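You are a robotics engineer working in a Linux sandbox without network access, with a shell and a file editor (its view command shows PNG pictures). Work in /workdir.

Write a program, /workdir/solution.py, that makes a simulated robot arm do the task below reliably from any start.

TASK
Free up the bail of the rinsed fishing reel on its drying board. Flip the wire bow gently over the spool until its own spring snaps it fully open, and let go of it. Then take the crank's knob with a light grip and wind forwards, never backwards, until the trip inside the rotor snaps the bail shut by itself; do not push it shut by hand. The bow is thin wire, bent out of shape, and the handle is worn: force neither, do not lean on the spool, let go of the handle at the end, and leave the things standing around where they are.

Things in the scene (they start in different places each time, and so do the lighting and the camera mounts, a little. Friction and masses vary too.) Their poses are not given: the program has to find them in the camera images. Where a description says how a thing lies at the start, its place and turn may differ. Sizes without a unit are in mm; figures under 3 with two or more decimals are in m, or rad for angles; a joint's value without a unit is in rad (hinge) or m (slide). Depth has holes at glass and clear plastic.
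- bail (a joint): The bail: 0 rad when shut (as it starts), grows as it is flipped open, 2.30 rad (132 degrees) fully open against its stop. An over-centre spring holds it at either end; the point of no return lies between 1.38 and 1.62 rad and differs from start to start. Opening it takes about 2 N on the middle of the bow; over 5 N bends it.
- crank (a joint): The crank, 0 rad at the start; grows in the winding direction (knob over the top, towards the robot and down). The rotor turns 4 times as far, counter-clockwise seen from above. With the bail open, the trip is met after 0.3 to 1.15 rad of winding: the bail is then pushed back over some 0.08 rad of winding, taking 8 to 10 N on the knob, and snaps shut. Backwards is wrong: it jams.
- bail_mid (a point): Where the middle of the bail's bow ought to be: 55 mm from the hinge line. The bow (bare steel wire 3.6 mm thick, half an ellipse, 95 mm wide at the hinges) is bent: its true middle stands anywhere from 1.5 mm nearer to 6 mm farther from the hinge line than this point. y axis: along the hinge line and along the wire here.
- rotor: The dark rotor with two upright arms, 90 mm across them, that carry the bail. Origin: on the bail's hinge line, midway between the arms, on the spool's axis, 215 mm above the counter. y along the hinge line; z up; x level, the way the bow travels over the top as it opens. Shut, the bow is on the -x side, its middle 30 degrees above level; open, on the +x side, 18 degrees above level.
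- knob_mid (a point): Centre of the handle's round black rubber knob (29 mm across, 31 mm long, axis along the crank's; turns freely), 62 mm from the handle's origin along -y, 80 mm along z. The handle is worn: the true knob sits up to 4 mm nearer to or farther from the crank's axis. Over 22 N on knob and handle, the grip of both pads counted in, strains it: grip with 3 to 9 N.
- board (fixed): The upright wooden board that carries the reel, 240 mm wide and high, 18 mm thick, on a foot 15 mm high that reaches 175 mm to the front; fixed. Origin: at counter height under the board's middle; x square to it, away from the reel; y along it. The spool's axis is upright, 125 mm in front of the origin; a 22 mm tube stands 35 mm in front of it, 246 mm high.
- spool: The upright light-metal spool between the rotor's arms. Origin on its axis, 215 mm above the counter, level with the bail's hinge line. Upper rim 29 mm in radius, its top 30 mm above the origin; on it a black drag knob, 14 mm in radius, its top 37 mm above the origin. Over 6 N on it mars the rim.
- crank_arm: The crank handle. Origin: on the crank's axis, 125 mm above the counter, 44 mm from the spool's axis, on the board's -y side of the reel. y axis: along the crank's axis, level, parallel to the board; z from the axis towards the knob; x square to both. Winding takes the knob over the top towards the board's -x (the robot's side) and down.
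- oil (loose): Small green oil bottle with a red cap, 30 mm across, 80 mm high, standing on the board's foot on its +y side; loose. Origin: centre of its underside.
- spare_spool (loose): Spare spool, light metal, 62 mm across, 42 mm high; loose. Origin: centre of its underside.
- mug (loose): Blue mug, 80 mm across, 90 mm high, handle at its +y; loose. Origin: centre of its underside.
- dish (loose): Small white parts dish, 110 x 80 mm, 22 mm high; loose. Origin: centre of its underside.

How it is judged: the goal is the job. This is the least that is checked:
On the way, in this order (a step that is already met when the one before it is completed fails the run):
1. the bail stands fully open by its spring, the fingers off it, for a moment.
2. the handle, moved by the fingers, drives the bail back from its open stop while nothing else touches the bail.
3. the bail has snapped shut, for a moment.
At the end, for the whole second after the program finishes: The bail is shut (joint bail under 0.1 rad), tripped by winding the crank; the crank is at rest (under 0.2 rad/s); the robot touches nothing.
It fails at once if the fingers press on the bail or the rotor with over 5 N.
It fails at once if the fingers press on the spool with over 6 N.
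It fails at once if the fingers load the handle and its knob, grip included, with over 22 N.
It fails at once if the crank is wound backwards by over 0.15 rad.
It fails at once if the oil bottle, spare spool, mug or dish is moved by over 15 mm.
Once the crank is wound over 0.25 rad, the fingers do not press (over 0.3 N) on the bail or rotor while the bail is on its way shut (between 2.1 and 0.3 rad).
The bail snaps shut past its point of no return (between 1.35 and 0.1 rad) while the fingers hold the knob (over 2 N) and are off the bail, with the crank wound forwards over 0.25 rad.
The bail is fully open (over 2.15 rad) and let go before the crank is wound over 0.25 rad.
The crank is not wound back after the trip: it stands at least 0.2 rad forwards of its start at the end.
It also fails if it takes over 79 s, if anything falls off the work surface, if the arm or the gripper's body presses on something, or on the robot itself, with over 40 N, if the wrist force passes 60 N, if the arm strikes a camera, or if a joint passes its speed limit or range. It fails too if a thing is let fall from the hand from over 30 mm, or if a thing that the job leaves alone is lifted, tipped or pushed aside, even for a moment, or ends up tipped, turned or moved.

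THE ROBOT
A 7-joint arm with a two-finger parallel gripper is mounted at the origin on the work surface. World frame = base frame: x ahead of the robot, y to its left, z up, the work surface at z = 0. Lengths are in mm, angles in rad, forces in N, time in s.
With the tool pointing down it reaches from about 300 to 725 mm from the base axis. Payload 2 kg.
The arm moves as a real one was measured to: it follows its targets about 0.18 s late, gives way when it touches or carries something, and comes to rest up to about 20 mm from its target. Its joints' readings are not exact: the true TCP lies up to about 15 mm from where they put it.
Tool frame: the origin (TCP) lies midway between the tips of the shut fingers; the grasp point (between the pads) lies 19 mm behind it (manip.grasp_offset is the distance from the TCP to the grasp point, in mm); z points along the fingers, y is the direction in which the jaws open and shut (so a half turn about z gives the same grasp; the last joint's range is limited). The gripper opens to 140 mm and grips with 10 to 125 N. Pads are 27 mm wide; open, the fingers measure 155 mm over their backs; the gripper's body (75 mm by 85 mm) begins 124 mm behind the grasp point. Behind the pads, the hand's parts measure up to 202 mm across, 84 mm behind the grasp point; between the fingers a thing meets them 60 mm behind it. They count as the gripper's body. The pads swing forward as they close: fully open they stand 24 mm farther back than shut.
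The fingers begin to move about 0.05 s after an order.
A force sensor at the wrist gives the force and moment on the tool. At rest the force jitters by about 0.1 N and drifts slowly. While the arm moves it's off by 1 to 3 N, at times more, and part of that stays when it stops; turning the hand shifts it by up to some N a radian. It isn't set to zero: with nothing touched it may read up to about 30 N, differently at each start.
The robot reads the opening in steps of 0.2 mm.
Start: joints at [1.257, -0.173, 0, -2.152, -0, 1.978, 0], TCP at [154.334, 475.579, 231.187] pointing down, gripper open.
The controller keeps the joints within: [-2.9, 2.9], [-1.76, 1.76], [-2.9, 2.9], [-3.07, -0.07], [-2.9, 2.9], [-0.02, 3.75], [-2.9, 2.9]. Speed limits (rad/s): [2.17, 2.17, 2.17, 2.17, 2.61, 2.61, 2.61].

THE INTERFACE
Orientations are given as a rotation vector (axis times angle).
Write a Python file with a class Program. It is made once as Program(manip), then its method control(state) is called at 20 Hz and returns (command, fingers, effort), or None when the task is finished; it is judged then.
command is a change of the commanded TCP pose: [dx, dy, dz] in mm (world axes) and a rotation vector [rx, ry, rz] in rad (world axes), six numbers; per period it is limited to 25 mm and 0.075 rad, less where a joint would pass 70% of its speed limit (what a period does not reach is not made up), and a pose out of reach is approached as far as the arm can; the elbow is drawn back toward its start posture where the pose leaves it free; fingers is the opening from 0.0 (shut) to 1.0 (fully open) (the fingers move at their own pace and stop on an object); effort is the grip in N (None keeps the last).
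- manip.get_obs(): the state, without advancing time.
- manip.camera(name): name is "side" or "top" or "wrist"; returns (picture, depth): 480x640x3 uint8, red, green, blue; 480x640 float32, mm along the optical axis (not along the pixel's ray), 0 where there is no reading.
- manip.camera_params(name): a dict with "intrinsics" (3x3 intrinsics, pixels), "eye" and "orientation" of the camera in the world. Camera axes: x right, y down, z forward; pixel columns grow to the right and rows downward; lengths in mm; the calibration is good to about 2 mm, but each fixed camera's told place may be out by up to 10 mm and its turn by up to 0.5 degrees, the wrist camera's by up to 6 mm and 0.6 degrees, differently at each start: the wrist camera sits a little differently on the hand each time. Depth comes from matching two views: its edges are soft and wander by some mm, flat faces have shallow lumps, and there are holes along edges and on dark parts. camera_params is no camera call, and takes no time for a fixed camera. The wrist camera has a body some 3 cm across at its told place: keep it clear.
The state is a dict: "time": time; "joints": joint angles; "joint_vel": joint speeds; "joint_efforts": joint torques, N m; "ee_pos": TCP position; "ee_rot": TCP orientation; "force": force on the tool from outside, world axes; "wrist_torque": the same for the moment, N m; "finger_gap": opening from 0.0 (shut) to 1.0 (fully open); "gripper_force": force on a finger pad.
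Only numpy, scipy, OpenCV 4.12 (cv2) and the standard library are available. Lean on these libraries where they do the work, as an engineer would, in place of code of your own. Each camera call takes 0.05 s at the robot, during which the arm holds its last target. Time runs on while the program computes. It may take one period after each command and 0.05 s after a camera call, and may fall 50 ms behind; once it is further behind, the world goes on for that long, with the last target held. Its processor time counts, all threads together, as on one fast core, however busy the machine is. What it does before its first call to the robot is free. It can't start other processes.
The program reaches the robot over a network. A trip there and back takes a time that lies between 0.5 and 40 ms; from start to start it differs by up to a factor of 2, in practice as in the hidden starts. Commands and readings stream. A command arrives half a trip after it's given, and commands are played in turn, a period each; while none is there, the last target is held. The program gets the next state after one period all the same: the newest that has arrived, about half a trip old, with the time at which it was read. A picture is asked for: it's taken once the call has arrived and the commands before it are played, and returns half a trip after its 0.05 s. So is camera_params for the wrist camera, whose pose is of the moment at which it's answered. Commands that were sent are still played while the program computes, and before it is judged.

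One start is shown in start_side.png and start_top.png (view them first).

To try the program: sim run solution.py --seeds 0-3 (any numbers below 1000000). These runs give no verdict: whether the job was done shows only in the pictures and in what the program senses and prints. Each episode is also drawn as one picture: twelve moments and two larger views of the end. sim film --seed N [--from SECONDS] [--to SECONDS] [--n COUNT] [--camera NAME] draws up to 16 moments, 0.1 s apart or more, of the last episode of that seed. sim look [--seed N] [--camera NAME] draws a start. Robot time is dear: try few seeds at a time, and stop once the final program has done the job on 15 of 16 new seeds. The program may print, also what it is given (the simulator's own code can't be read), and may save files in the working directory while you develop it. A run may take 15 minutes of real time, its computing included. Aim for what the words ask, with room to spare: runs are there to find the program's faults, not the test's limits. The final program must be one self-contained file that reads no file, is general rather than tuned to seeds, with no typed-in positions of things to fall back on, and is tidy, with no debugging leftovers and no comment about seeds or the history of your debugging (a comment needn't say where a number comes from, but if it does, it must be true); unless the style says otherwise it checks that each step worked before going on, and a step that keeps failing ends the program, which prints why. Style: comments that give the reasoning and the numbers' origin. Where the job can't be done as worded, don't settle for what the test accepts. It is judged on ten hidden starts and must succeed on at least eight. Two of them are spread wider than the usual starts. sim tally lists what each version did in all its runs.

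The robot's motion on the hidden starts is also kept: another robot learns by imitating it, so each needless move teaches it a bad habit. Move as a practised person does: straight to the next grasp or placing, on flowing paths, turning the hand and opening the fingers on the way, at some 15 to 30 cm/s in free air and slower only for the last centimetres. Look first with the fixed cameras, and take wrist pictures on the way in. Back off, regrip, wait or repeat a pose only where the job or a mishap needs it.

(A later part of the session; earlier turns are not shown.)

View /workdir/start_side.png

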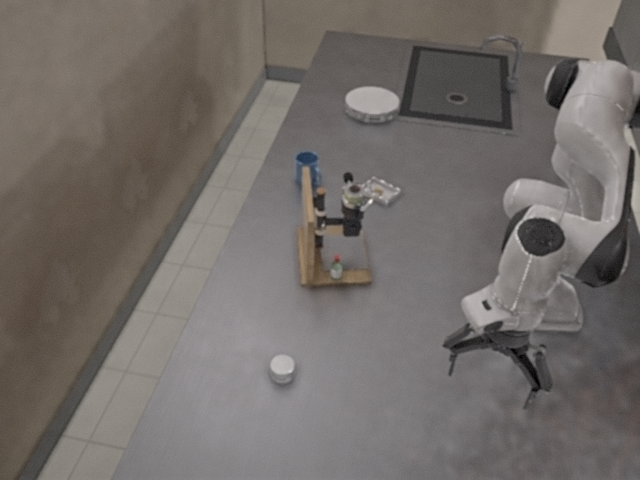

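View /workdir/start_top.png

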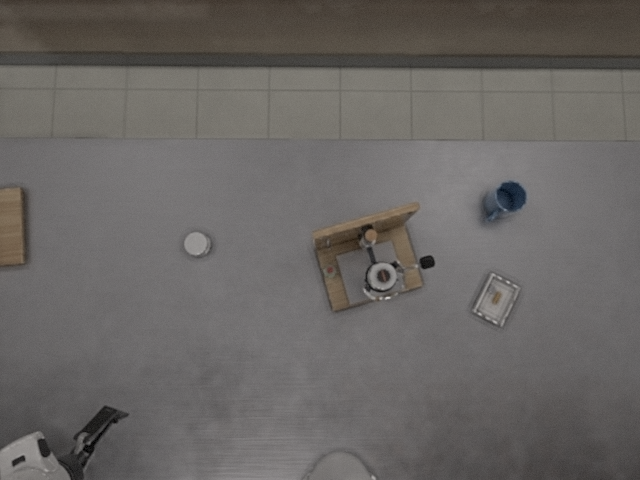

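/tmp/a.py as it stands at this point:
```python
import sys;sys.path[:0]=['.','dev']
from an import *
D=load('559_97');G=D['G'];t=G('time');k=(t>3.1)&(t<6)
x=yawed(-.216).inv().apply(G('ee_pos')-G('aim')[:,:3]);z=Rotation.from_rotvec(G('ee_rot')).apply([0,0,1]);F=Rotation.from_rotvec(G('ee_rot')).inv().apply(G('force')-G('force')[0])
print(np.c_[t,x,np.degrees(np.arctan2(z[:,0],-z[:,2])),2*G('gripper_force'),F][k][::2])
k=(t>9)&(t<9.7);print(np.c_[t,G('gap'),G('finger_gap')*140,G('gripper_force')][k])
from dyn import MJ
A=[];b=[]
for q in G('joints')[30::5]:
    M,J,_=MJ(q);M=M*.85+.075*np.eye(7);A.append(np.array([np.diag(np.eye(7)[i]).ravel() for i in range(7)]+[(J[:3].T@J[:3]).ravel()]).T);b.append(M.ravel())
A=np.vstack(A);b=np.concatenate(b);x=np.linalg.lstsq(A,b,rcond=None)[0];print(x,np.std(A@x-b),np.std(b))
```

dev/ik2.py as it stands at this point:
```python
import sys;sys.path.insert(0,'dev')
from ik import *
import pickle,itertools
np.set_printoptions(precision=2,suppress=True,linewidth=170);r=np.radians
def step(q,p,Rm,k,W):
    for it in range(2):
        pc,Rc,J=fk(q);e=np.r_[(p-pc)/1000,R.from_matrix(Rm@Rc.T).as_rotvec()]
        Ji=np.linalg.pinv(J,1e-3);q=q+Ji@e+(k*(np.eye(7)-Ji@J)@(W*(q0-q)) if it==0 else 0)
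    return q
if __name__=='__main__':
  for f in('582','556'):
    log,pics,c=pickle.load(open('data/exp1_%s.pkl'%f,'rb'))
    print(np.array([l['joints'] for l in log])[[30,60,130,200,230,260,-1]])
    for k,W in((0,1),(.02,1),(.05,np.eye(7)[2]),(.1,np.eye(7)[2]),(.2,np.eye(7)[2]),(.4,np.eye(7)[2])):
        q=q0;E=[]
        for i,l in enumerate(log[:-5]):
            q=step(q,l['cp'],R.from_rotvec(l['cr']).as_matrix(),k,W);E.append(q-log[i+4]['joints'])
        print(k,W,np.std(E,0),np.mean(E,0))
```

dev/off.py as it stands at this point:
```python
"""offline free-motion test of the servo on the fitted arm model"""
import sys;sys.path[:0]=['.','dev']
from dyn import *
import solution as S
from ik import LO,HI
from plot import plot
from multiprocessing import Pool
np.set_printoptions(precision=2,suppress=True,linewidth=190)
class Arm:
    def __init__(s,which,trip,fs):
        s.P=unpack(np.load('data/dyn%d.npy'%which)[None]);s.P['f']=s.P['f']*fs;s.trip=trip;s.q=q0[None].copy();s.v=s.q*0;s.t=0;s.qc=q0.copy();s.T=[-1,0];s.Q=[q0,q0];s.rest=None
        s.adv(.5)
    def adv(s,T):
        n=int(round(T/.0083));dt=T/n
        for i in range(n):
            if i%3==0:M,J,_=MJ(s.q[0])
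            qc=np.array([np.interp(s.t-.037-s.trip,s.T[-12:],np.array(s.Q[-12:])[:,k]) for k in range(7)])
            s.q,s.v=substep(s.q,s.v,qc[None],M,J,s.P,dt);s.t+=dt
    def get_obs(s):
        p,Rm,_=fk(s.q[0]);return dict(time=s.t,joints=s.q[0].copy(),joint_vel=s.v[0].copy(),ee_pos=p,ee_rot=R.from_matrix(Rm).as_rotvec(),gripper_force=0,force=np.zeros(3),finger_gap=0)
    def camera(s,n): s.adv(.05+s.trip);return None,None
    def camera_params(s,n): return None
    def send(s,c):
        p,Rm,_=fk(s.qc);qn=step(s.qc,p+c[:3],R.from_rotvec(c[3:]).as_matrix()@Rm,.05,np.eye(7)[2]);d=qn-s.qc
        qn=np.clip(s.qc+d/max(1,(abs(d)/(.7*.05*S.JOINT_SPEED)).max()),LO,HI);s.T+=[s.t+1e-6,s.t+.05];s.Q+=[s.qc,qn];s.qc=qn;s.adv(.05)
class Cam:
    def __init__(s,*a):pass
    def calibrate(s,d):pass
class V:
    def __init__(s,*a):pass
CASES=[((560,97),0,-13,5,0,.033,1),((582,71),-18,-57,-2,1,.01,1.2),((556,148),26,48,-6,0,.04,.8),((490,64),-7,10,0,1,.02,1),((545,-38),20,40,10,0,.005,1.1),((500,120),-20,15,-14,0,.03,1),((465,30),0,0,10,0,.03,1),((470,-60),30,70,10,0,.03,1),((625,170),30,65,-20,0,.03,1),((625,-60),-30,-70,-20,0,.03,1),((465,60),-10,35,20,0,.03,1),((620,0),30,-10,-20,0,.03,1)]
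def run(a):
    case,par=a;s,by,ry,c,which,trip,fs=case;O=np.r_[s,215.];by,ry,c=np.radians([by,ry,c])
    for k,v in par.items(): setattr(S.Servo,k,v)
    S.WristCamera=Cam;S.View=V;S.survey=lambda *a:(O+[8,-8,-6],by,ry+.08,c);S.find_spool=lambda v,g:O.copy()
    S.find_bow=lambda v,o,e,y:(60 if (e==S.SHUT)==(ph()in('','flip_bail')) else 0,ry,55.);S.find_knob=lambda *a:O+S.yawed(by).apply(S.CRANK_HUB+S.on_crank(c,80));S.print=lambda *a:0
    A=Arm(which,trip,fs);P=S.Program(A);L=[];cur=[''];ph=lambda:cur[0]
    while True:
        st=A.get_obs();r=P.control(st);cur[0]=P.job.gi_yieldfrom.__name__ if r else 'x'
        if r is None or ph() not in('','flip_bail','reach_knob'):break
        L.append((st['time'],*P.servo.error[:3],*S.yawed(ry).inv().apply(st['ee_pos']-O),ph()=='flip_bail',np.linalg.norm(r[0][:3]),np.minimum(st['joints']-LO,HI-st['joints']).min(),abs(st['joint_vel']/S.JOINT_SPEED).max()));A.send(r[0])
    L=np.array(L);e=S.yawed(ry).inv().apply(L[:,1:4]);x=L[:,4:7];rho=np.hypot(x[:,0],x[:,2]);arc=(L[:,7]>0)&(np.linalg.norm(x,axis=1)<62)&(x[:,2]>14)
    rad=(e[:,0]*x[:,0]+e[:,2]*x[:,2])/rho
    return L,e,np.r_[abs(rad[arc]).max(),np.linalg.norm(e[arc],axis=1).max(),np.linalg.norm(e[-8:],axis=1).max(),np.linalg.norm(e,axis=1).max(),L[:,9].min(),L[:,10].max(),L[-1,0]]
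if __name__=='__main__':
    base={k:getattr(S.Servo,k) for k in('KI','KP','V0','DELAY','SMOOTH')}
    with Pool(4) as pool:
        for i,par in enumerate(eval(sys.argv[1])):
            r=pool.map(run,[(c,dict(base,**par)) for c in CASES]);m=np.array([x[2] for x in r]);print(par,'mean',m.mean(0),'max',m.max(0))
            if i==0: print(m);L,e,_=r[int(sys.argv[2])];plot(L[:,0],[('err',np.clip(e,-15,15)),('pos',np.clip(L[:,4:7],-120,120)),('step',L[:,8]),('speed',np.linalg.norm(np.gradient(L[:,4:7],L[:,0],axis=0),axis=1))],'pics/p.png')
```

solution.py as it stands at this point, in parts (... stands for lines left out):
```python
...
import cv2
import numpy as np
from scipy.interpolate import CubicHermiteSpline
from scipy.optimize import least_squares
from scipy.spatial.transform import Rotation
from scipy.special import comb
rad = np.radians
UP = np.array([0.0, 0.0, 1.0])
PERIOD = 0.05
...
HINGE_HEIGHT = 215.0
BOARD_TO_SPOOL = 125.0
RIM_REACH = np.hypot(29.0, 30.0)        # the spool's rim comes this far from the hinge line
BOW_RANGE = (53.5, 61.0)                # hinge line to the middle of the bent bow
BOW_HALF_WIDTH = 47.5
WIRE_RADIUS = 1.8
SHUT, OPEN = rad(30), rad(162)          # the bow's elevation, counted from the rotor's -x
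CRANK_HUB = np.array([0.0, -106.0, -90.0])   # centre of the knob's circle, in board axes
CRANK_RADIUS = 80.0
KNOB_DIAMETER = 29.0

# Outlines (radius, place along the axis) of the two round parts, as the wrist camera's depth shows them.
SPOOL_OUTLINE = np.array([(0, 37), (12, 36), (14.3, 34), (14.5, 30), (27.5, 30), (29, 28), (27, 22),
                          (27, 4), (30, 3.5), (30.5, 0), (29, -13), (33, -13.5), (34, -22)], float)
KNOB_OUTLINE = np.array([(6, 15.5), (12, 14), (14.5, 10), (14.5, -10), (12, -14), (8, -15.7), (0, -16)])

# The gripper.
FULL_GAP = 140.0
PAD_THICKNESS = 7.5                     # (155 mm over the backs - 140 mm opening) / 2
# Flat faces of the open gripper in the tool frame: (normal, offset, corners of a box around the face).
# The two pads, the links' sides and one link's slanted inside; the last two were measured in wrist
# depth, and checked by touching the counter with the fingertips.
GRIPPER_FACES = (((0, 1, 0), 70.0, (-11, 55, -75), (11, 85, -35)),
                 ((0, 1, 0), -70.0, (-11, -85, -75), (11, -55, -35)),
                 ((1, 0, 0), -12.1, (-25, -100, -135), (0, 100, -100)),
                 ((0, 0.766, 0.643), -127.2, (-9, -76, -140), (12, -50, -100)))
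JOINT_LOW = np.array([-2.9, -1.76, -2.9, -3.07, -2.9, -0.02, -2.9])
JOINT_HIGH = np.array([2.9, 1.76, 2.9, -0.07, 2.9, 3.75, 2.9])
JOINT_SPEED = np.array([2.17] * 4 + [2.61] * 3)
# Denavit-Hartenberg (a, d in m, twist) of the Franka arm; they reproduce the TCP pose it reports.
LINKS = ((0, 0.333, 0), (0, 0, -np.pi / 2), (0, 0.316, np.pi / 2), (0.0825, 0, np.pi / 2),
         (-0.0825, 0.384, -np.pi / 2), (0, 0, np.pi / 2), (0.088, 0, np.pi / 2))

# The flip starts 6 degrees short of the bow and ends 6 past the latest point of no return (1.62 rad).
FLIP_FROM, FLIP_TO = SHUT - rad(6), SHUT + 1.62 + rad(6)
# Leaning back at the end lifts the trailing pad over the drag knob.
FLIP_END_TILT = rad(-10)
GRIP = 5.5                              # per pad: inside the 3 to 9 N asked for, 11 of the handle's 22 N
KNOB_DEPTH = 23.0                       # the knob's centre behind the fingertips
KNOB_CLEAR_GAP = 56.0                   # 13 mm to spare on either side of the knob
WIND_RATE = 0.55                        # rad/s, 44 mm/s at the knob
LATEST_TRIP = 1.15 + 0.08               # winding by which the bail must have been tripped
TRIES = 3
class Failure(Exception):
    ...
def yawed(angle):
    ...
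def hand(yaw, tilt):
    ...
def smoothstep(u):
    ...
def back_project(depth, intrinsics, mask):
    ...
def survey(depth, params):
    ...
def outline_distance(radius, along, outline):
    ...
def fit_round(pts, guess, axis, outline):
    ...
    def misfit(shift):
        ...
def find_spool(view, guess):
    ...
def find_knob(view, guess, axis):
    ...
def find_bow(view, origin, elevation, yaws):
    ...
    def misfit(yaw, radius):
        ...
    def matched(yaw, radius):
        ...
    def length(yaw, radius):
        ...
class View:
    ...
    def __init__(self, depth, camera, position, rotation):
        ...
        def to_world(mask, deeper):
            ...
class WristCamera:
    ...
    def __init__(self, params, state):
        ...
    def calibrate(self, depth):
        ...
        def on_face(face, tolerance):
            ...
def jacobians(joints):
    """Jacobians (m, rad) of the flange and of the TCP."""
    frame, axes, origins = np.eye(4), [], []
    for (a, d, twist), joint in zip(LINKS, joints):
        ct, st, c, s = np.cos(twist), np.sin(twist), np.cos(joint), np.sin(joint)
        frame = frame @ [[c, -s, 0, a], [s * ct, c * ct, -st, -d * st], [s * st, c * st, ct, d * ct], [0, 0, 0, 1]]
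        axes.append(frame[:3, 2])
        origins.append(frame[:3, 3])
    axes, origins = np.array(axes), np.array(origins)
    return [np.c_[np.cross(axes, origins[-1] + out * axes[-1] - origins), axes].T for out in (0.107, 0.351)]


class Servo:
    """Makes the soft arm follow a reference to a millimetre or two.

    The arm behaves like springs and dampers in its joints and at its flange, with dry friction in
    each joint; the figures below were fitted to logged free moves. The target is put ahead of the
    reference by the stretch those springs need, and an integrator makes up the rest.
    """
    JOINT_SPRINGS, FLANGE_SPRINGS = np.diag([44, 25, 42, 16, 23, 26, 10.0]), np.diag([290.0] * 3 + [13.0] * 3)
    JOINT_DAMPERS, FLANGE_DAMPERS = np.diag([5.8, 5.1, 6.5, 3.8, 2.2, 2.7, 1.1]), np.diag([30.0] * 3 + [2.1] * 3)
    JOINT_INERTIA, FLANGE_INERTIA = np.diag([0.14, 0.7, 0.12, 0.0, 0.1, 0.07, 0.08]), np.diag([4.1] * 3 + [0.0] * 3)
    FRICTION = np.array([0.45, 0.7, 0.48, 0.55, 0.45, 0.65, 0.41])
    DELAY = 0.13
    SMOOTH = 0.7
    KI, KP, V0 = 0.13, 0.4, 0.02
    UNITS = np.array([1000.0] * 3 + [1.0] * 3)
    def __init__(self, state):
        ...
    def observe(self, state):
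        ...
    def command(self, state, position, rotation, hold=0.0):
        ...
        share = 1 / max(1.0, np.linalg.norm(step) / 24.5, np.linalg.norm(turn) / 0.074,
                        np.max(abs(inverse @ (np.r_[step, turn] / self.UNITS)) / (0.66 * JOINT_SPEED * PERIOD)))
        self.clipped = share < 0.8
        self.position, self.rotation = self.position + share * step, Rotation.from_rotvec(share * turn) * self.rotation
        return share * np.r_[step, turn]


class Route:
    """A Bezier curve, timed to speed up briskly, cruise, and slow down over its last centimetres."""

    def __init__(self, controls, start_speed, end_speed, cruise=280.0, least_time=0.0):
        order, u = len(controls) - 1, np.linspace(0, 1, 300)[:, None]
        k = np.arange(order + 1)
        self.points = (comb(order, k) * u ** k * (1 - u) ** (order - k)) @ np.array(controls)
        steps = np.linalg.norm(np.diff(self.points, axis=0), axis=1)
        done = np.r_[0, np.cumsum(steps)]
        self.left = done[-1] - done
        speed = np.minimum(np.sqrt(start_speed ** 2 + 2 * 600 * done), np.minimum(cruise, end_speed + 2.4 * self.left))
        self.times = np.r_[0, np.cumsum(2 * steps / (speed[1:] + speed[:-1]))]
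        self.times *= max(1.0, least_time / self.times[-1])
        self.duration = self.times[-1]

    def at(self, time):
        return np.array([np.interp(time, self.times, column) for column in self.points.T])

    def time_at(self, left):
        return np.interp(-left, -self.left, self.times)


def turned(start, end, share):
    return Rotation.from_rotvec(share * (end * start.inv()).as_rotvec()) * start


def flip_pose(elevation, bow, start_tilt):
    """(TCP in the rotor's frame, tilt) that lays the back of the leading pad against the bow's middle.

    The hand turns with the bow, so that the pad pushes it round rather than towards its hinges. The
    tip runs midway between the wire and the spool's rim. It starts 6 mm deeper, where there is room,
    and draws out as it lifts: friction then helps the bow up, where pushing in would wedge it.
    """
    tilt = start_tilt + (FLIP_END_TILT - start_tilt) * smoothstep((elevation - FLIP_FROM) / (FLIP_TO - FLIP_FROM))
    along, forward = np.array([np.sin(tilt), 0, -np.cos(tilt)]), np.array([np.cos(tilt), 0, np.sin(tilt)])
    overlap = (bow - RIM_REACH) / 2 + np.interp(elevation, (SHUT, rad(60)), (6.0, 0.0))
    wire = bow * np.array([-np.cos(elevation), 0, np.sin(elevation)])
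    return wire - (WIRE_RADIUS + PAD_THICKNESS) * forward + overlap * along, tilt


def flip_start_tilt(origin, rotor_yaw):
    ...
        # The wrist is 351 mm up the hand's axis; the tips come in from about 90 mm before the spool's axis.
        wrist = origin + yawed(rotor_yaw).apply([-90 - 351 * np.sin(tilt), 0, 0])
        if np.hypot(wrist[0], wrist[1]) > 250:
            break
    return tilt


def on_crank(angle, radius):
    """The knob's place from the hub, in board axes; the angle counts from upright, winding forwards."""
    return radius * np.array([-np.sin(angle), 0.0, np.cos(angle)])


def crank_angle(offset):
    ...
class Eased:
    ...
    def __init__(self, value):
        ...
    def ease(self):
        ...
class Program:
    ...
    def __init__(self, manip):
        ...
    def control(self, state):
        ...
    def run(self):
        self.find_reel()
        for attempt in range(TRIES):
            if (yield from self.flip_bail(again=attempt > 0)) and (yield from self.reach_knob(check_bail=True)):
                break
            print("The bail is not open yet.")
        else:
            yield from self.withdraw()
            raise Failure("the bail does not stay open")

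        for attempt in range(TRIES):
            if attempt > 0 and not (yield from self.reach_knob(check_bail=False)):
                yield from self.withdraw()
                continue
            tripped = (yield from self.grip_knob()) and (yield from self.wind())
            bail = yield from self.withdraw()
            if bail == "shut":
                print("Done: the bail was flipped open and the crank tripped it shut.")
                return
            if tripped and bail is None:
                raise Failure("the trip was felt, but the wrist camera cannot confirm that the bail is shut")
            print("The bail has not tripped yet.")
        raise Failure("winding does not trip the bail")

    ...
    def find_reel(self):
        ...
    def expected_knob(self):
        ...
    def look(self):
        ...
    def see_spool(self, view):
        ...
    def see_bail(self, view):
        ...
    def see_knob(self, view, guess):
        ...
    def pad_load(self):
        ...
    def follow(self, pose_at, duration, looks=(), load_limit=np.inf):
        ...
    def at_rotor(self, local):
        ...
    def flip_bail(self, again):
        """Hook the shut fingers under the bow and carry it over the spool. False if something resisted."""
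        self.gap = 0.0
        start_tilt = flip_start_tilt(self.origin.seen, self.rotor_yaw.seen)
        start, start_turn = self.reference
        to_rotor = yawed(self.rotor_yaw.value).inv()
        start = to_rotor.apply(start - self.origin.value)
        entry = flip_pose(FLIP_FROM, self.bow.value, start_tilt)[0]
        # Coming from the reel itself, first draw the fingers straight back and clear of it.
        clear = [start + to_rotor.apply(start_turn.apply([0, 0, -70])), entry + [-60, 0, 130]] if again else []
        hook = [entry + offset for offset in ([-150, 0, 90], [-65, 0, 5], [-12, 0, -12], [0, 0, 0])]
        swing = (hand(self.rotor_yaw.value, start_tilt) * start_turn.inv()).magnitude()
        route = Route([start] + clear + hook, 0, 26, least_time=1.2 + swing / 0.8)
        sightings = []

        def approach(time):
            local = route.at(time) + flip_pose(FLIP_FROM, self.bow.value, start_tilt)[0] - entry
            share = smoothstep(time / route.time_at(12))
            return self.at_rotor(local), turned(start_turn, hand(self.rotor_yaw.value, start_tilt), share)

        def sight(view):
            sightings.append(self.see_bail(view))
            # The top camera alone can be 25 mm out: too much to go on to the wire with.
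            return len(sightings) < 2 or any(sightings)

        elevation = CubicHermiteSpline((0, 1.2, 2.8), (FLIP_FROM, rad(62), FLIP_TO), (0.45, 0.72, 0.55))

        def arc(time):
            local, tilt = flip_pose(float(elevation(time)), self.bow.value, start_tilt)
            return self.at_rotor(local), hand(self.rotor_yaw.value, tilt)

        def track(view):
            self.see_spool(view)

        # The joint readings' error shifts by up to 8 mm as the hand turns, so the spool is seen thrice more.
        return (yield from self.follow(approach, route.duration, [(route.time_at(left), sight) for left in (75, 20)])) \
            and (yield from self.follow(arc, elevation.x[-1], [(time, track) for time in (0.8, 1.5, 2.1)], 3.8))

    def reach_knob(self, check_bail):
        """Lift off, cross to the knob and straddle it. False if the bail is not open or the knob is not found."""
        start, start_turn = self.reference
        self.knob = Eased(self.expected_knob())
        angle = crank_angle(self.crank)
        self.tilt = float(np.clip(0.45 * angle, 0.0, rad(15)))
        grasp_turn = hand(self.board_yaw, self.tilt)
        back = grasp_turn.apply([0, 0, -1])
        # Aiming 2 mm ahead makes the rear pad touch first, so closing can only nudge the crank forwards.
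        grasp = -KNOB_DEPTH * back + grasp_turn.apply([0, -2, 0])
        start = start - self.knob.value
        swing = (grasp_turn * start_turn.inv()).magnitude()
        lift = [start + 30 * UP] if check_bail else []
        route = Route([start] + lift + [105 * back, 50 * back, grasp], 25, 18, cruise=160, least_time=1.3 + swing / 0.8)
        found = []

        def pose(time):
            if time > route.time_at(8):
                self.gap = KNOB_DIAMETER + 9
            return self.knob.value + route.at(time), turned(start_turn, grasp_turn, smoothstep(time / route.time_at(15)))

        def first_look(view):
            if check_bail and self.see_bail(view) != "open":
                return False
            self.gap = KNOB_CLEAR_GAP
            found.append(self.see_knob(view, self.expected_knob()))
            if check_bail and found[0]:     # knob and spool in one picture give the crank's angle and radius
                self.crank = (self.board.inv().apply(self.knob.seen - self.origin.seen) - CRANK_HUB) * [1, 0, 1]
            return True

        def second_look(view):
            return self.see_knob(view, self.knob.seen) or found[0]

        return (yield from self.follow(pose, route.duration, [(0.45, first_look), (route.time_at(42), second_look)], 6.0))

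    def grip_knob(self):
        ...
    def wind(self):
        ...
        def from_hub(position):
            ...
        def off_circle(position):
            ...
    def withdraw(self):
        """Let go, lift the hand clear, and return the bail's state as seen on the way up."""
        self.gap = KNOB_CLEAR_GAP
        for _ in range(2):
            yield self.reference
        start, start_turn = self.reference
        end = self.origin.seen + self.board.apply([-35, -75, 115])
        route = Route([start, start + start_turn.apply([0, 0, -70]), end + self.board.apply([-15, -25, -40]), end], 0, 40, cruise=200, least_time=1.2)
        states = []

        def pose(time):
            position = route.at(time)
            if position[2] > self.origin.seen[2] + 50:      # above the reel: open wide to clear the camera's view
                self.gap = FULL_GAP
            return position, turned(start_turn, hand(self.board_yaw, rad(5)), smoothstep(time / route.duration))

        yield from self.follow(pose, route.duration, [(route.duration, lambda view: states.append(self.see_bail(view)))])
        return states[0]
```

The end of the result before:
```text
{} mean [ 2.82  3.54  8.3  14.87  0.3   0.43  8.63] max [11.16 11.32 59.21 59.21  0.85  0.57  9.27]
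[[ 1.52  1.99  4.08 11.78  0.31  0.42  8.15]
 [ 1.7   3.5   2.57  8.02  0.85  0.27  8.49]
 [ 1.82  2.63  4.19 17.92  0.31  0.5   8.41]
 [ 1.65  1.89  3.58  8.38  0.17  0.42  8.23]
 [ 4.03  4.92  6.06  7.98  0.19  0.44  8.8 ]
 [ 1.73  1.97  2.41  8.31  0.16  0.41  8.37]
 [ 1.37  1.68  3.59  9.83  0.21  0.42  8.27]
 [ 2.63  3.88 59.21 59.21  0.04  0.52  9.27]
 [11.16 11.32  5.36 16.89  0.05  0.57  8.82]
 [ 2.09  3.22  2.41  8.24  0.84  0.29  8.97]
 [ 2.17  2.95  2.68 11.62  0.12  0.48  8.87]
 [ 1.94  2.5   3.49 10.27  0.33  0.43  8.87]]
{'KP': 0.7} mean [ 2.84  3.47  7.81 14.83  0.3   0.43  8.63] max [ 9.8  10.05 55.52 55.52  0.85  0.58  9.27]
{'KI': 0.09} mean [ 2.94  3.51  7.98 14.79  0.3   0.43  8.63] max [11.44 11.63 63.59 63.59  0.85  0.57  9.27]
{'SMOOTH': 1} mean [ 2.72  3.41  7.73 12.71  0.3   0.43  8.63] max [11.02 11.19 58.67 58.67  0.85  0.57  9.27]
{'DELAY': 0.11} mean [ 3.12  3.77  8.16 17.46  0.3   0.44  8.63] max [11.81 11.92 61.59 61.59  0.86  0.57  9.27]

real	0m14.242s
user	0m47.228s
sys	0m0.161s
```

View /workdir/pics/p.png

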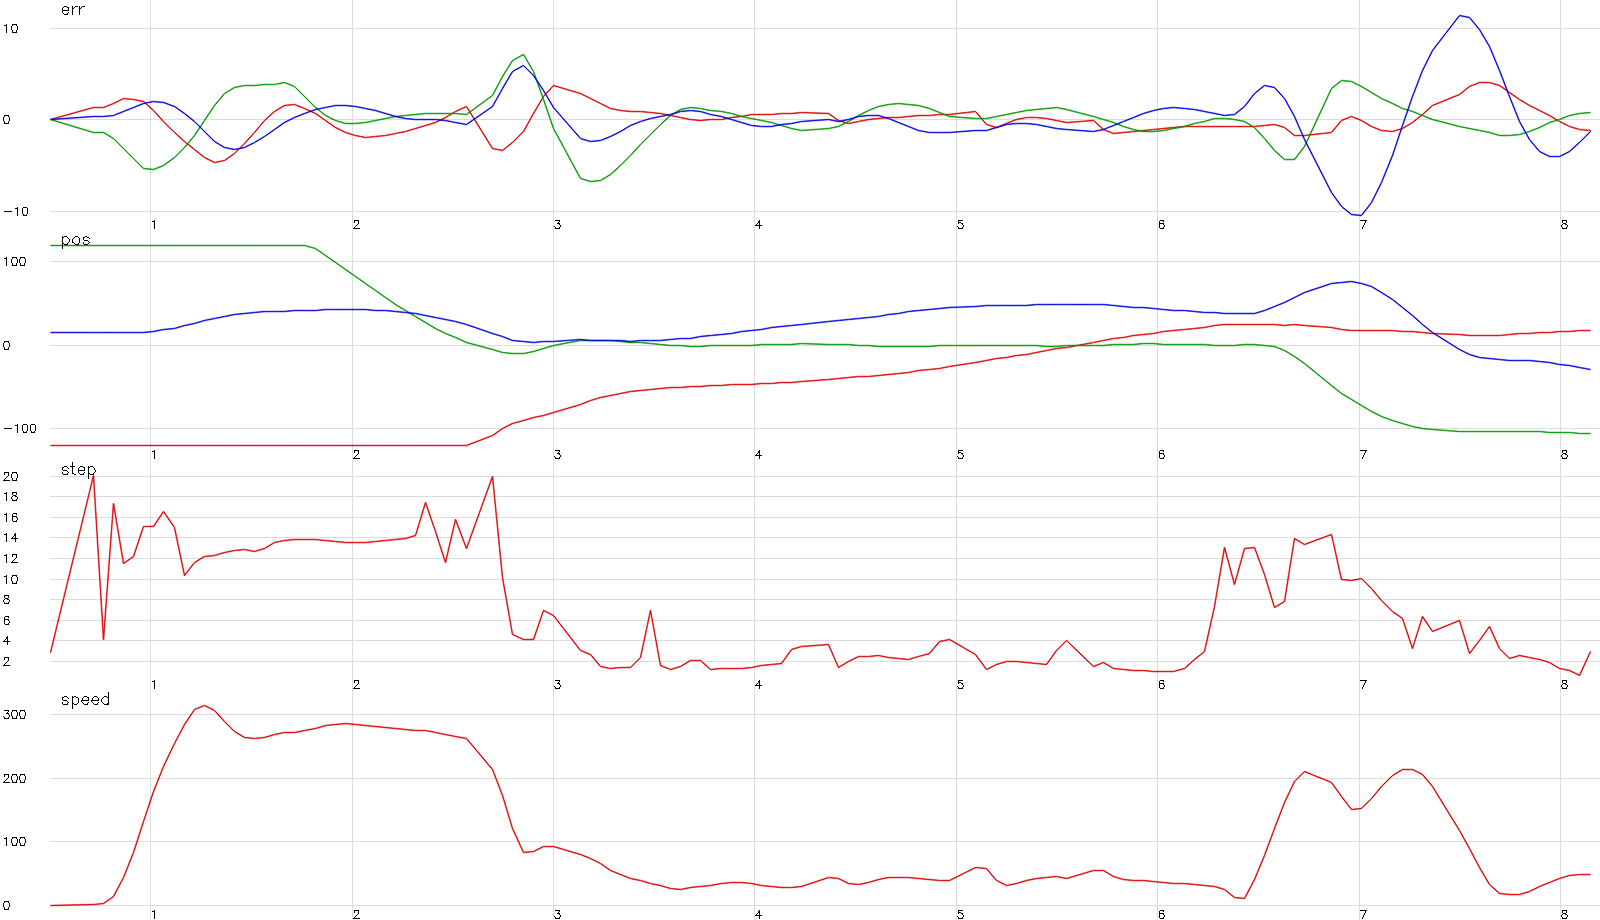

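```bash
cd /workdir; sed -i 's/abs(st\[.joint_vel.\]\/S.JOINT_SPEED).max()))/abs(st["joint_vel"]\/S.JOINT_SPEED).max(),*st["joints"]))/' dev/off.py; cat > /tmp/a.py <<'E'
import sys;sys.path[:0]=['.','dev']
from off import *
pan=[]
for i in (4,7,8):
    L,e,_=run((CASES[i],{}));t=np.arange(.5,9.3,.05);I=lambda A:np.stack([np.interp(t,L[:,0],A[:,k]) for k in range(A.shape[1])],1)
    pan+=[('err %d'%i,I(np.clip(e,-15,15))),('q',I(L[:,11:]))]
plot(t,pan,'pics/p.png')
E
python3 /tmp/a.py
```

View /workdir/pics/p.png

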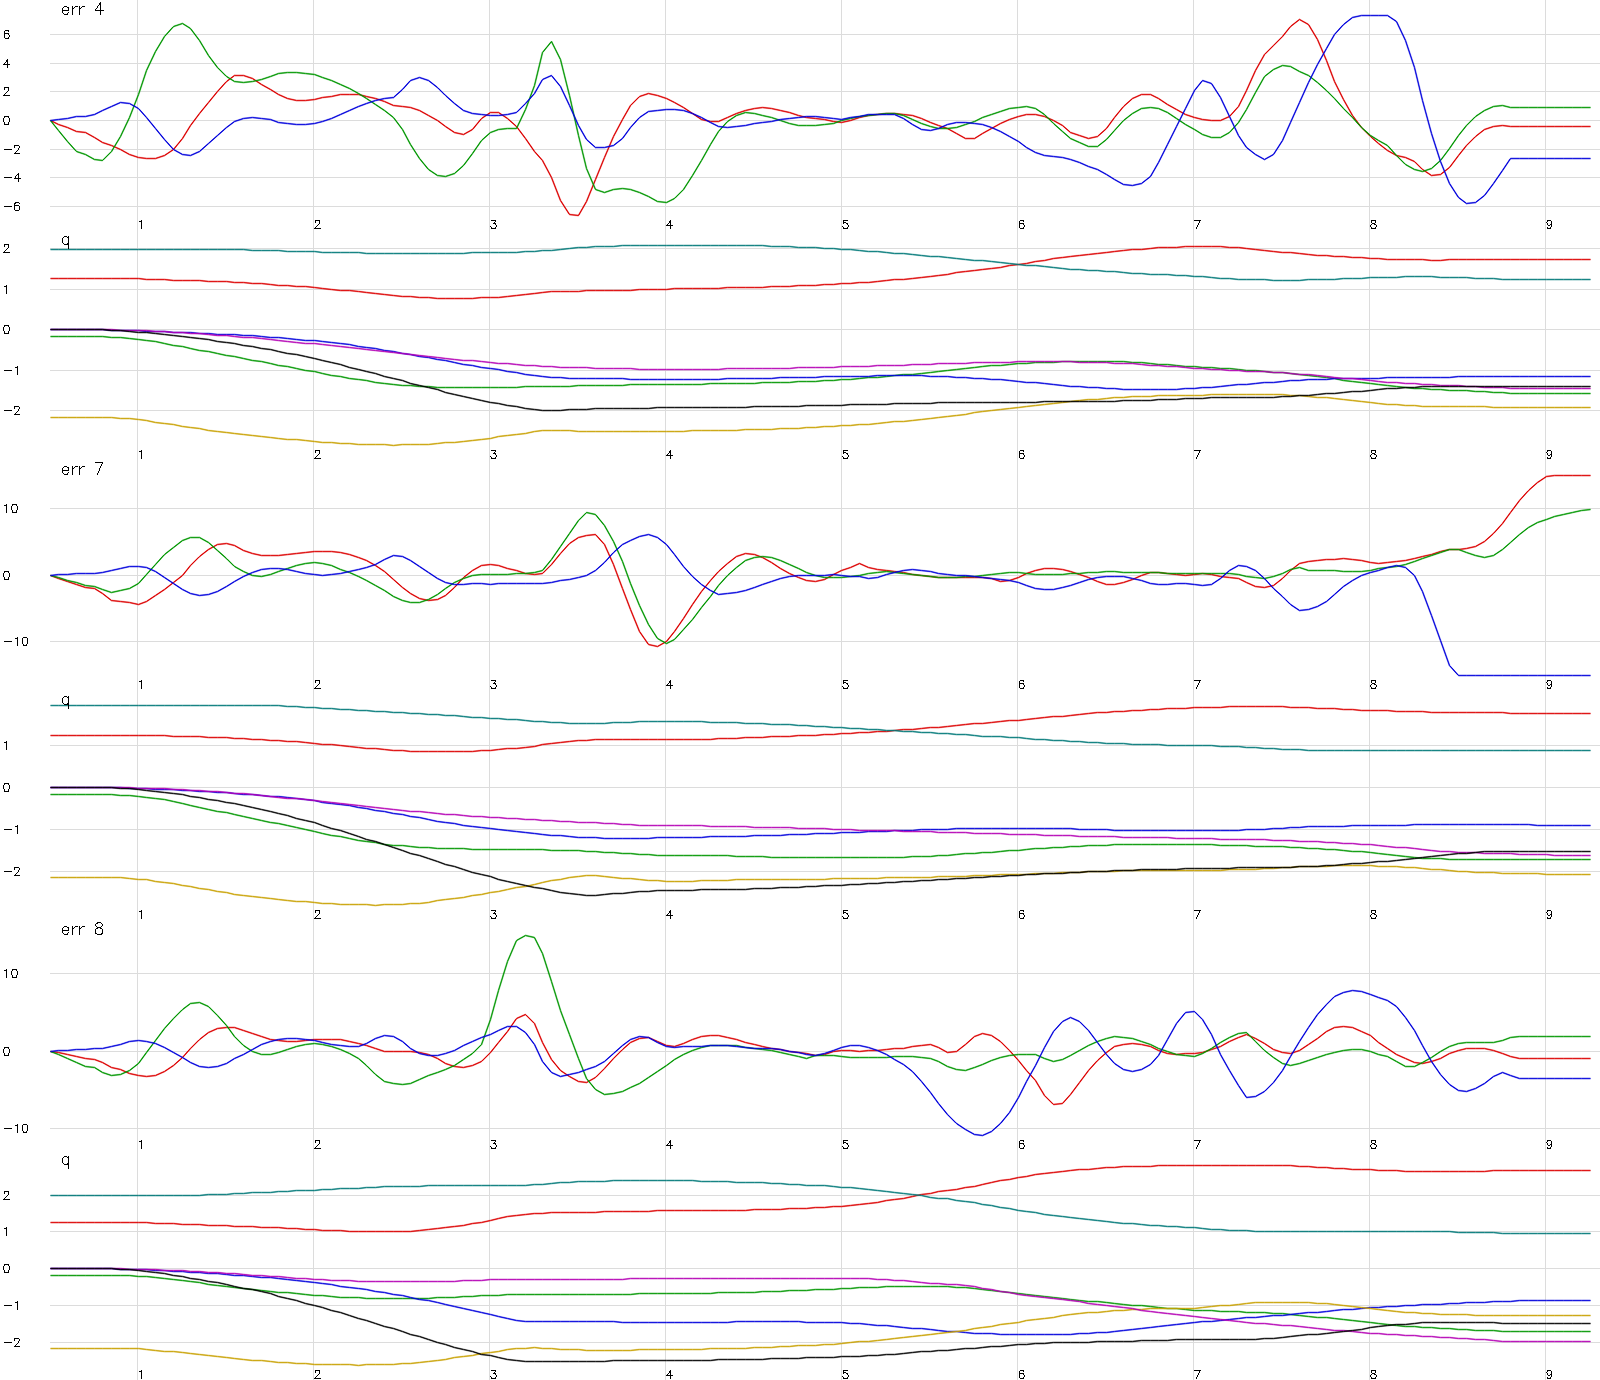

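```bash
cd /workdir; cat > dev/ik4.py <<'E'
import sys;sys.path[:0]=['.','dev']
from ik2 import *
import solution as S
from multiprocessing import Pool
W=np.eye(7)[2]
def run(a):
    (s,yaw),(tl,front,bulge,late,twist)=a;O=np.r_[s,215.];yaw=r(yaw);Ry=S.yawed(yaw);t0=min(r(tl),S.flip_start_tilt(O,yaw))
    tw=R.from_rotvec([0,0,np.clip(yaw-r(25),0,r(twist))])
    p0,R0,_=fk(q0);R0=R.from_matrix(R0);entry=S.flip_pose(S.FLIP_FROM,57,t0)[0]
    hook=[O+Ry.apply(entry+o) for o in([-front,0,90],[-60,0,10],[-12,0,-12],[0,0,0])]
    mid=(p0+hook[0])/2;mid[:2]*=bulge/np.linalg.norm(mid[:2]);mid[2]=hook[0][2]+20
    H=S.hand(yaw,t0)*tw;sw=(H*R0.inv()).magnitude();rt=S.Route([p0]+([mid] if bulge else [])+hook,0,26,least_time=1.2+sw/.8);q=q0;Q=[];T=rt.time_at(12)
    for t in np.arange(0,rt.duration,.05):
        flat=S.turned(R0,S.hand(yaw,0)*tw,S.smoothstep(t/T));Rm=R.from_rotvec(Ry.apply([0,-t0*S.smoothstep((t/T-late)/(1-late)),0]))*flat
        q=step(q,rt.at(t),Rm.as_matrix(),.05,W);Q.append(q)
    for e in np.linspace(S.FLIP_FROM,S.FLIP_TO,56):
        p,t=S.flip_pose(e,57,t0);q=step(q,O+Ry.apply(p),(S.hand(yaw,t)*tw).as_matrix(),.05,W);Q.append(q)
    Q=np.array(Q);return abs(Q[:,2]).max(),np.minimum(Q-LO,HI-Q).min(),rt.duration
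C=[(s,y) for y in(0,30,50,70) for s in[(470,-60),(470,160),(545,-40),(545,60),(620,-60),(620,160)]]
with Pool(4) as P:
    for v in eval(sys.argv[1]):
        m=np.array(P.map(run,[(c,v) for c in C]));print(v,'T %.2f'%m[:,2].mean());print(np.c_[m[:,0].reshape(4,6),m[:,1].reshape(4,6)])
E
python3 dev/ik4.py "[(33,150,0,0,0),(33,110,600,0,0),(33,110,600,.35,0),(25,110,600,.35,0),(25,110,600,.35,30),(25,110,750,.35,30),(25,110,600,0,30)]"
```

```text
(33, 150, 0, 0, 0) T 3.19
[[ 0.84  0.41  0.8   0.53  0.83  0.37  0.21  0.17  0.18  0.21  0.29  0.47]
 [ 1.15  0.7   1.65  1.    1.72  0.87 -0.08  0.18  0.22  0.23  0.3   0.38]
 [ 1.16  0.97  1.42  1.19  1.44  1.21  0.01  0.23  0.29  0.3   0.36  0.43]
 [ 1.22  1.12  1.34  1.59  1.48  1.71  0.15  0.35  0.28  0.33  0.18  0.18]]
(33, 110, 600, 0, 0) T 3.24
[[ 0.66  0.39  0.66  0.46  0.71  0.34  0.22  0.17  0.2   0.22  0.38  0.49]
 [ 1.03  0.59  1.03  0.86  1.16  0.77  0.27  0.17  0.37  0.28  0.51  0.45]
 [ 1.15  0.84  1.21  1.06  1.74  1.04  0.41  0.23  0.31  0.43  0.19  0.3 ]
 [ 1.29  0.97  1.44  1.27  1.71  1.13 -0.02  0.17 -0.1  -0.09 -0.13 -0.37]]
(33, 110, 600, 0.35, 0) T 3.24
[[ 0.61  0.34  0.58  0.38  0.61  0.29  0.21  0.16  0.2   0.21  0.39  0.49]
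 [ 0.98  0.53  0.96  0.78  1.05  0.65  0.26  0.17  0.38  0.28  0.41  0.46]
 [ 1.11  0.78  1.15  0.98  1.37  0.84  0.3   0.22  0.14  0.31 -0.22  0.17]
 [ 1.27  0.91  1.46  1.14  1.03  0.77 -0.15  0.09 -0.37 -0.32 -0.71 -0.36]]
(25, 110, 600, 0.35, 0) T 3.24
[[ 0.61  0.31  0.57  0.41  0.59  0.32  0.21  0.26  0.33  0.34  0.52  0.61]
 [ 0.89  0.52  0.86  0.71  0.91  0.56  0.35  0.22  0.48  0.4   0.43  0.6 ]
 [ 1.02  0.69  1.03  0.87  1.03  0.68  0.33  0.33  0.15  0.35 -0.16  0.31]
 [ 1.16  0.79  1.17  0.96  0.9   0.68 -0.17  0.18 -0.46 -0.23 -0.58 -0.2 ]]
(25, 110, 600, 0.35, 30) T 3.23
[[ 0.61  0.31  0.57  0.41  0.59  0.32  0.21  0.26  0.33  0.34  0.52  0.61]
 [ 0.88  0.51  0.85  0.7   0.89  0.55  0.35  0.22  0.48  0.4   0.51  0.6 ]
 [ 0.98  0.65  0.97  0.81  0.94  0.64  0.54  0.33  0.52  0.57  0.27  0.74]
 [ 1.1   0.76  1.03  0.88  0.83  0.64  0.23  0.51  0.04  0.27 -0.05  0.33]]
(25, 110, 750, 0.35, 30) T 3.38
[[ 0.55  0.29  0.51  0.36  0.52  0.28  0.2   0.26  0.33  0.34  0.52  0.61]
 [ 0.79  0.45  0.74  0.61  0.72  0.47  0.33  0.21  0.47  0.39  0.44  0.6 ]
 [ 0.86  0.57  0.79  0.68  0.68  0.51  0.53  0.32  0.41  0.57  0.25  0.72]
 [ 0.87  0.63  0.71  0.66  0.58  0.47  0.07  0.52  0.01  0.22 -0.02  0.33]]
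(25, 110, 600, 0, 30) T 3.23
[[ 0.66  0.35  0.63  0.47  0.67  0.37  0.22  0.27  0.33  0.34  0.51  0.6 ]
 [ 0.92  0.56  0.92  0.76  1.03  0.65  0.35  0.22  0.47  0.4   0.59  0.58]
 [ 1.01  0.69  1.05  0.88  1.21  0.77  0.52  0.33  0.61  0.57  0.29  0.71]
 [ 1.15  0.8   1.25  1.    1.05  0.77  0.32  0.52  0.09  0.3  -0.07  0.33]]
```

```bash
cd /workdir; python3 - <<'E'
s=open('solution.py').read()
a=s.index('def flip_pose');b=s.index('def on_crank')
s=s[:a]+'''def flip_pose(elevation, bow, twist):
    """(TCP, hand's rotation) in the rotor's frame that lay the back of the leading pad against the bow's middle.

    The hand turns with the bow, so that the pad pushes it round rather than towards its hinges. The
    tip runs midway between the wire and the spool's rim. It starts 6 mm deeper, where there is room,
    and draws out as it lifts: friction then helps the bow up, where pushing in would wedge it.
    A hand twisted about its own axis leads with the pad's edge instead.
    """
    tilt = np.interp(smoothstep((elevation - FLIP_FROM) / (FLIP_TO - FLIP_FROM)), (0, 1), FLIP_TILTS)
    turn = hand(0.0, tilt) * yawed(twist)
    overlap = (bow - RIM_REACH) / 2 + np.interp(elevation, (SHUT, rad(60)), (6.0, 0.0))
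    contact = np.array([PAD_HALF_WIDTH * min(1.0, twist / rad(10)) * -1, PAD_THICKNESS + WIRE_RADIUS, -overlap])
    return bow * np.array([-np.cos(elevation), 0, np.sin(elevation)]) - turn.apply(contact), turn


'''.replace("PAD_HALF_WIDTH * min(1.0, twist / rad(10)) * -1","-PAD_HALF_WIDTH * min(1.0, twist / rad(10))")+s[b:]
s=s.replace('''# Leaning back at the end lifts the trailing pad over the drag knob.
FLIP_END_TILT = rad(-10)''','''# The hand's tilt: at first as much as the elbow's range allows with a near board; at the end leaning
# back, which lifts the trailing pad over the drag knob.
FLIP_TILTS = (rad(28), rad(-10))''').replace("FULL_GAP = 140.0\n","FULL_GAP = 140.0\nPAD_HALF_WIDTH = 13.5\n")
a=s.index('        start_tilt = flip_start');b=s.index('        def sight')
s=s[:a]+'''        # With the rotor turned far to the left, a twist of the hand keeps joint 7 off its limit.
        twist = np.clip(self.rotor_yaw.seen - np.arctan2(*self.origin.seen[1::-1]) - rad(35), 0.0, rad(25))
        start, start_turn = self.reference
        entry, entry_turn = flip_pose(FLIP_FROM, self.bow.value, twist)
        hook = [self.at_rotor(entry + offset) for offset in ([-110, 0, 90], [-65, 0, 10], [-12, 0, -12], [0, 0, 0])]
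        if again:       # from the reel itself: draw the fingers straight back, then over the bow
            via = [start + start_turn.apply([0, 0, -70]), self.at_rotor(entry + [-50, 0, 130])]
        else:           # sweep round the base: a straight line would fold the arm and tip its elbow over
            middle = (start + hook[0])[:2]
            via = [np.r_[620 * middle / np.linalg.norm(middle), hook[0][2] + 20]]
        to_rotor = yawed(self.rotor_yaw.value).inv()
        swing = (entry_turn * (to_rotor * start_turn).inv()).magnitude()
        route = Route(to_rotor.apply(np.array([start] + via + hook) - self.origin.value), 0, 26, 280, 1.2 + swing / 0.8)
        sightings = []

        def approach(time):
            local = route.at(time) + flip_pose(FLIP_FROM, self.bow.value, twist)[0] - entry
            share = smoothstep(time / route.time_at(12))
            return self.at_rotor(local), turned(start_turn, yawed(self.rotor_yaw.value) * entry_turn, share)

'''+s[b:]
s=s.replace('''            local, tilt = flip_pose(float(elevation(time)), self.bow.value, start_tilt)
            return self.at_rotor(local), hand(self.rotor_yaw.value, tilt)''','''            local, turn = flip_pose(float(elevation(time)), self.bow.value, twist)
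            return self.at_rotor(local), yawed(self.rotor_yaw.value) * turn''')
a=s.index('class Route');b=s.index('    def at(self')
s=s[:a]+'''class Route:
    """A Bezier curve, timed to speed up, cruise, ease through bends and slow down over its last centimetres."""
    ACCELERATION = 500.0

    def __init__(self, controls, start_speed, end_speed, cruise, least_time):
        order, u = len(controls) - 1, np.linspace(0, 1, 200)[:, None]
        k = np.arange(order + 1)
        self.points = (comb(order, k) * u ** k * (1 - u) ** (order - k)) @ np.array(controls)
        steps = np.linalg.norm(np.diff(self.points, axis=0), axis=1)
        done = np.r_[0, np.cumsum(steps)]
        self.left = done[-1] - done
        bend = np.linalg.norm(np.gradient(np.gradient(self.points, done, axis=0), done, axis=0), axis=1)
        limit = np.minimum(np.sqrt(self.ACCELERATION / (bend + 1e-9)), np.minimum(cruise, end_speed + 2.4 * self.left))
        limit[0] = start_speed
        speed = np.sqrt((limit ** 2 + 2 * self.ACCELERATION * abs(done - done[:, None])).min(axis=1))
        self.times = np.r_[0, np.cumsum(2 * steps / (speed[1:] + speed[:-1]))]
        self.times *= max(1.0, least_time / self.times[-1])     # the hand needs time to turn as well
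        self.duration = self.times[-1]

'''+s[b:]
s=s.replace("cruise=160, least_time=1.3 + swing / 0.8","170, 1.3 + swing / 0.8").replace("cruise=200, least_time=1.2","220, 1.2")
s=s.replace("SMOOTH = 0.7","SMOOTH = 0.9").replace("0.13, 0.4, 0.02","0.13, 0.5, 0.02")
s=s.replace("        self.find_reel()\n","        self.find_reel()\n        yield self.reference\n")
open('solution.py','w').write(s)
E
python3 -c "
from solution import *
for tw in (0,rad(25)):
    p,R=flip_pose(rad(90),55,tw);print(p,[ (p+R.apply([x,y,0])).round(1) for x in(-13.5,13.5) for y in (7.5,)])"
export OMP_NUM_THREADS=1 OPENBLAS_NUM_THREADS=1; python3 dev/off.py "[{}]" 0
```

```text
[-9.08991587  0.         48.07772458] [array([ -1.6, -13.5,  48.3]), array([-1.6, 13.5, 48.3])]
[-2.51638838 16.16550496 48.28146545] [array([-1.4,  0.8, 48.3]), array([10. , 25.2, 48.7])]
multiprocessing.pool.RemoteTraceback: 
"""
Traceback (most recent call last):
  File "/workdir/dev/off.py", line 39, in run
    st=A.get_obs();r=P.control(st);cur[0]=P.job.gi_yieldfrom.__name__ if r else 'x'
                                          ^^^^^^^^^^^^^^^^^^^^^^^^^^^
AttributeError: 'NoneType' object has no attribute '__name__'. Did you mean: '__ne__'?
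"""

The above exception was the direct cause of the following exception:

Traceback (most recent call last):
  File "/workdir/dev/off.py", line 49, in <module>
    r=pool.map(run,[(c,dict(base,**par)) for c in CASES]);m=np.array([x[2] for x in r]);print(par,'mean',m.mean(0),'max',m.max(0))
AttributeError: 'NoneType' object has no attribute '__name__'. Did you mean: '__ne__'?
```

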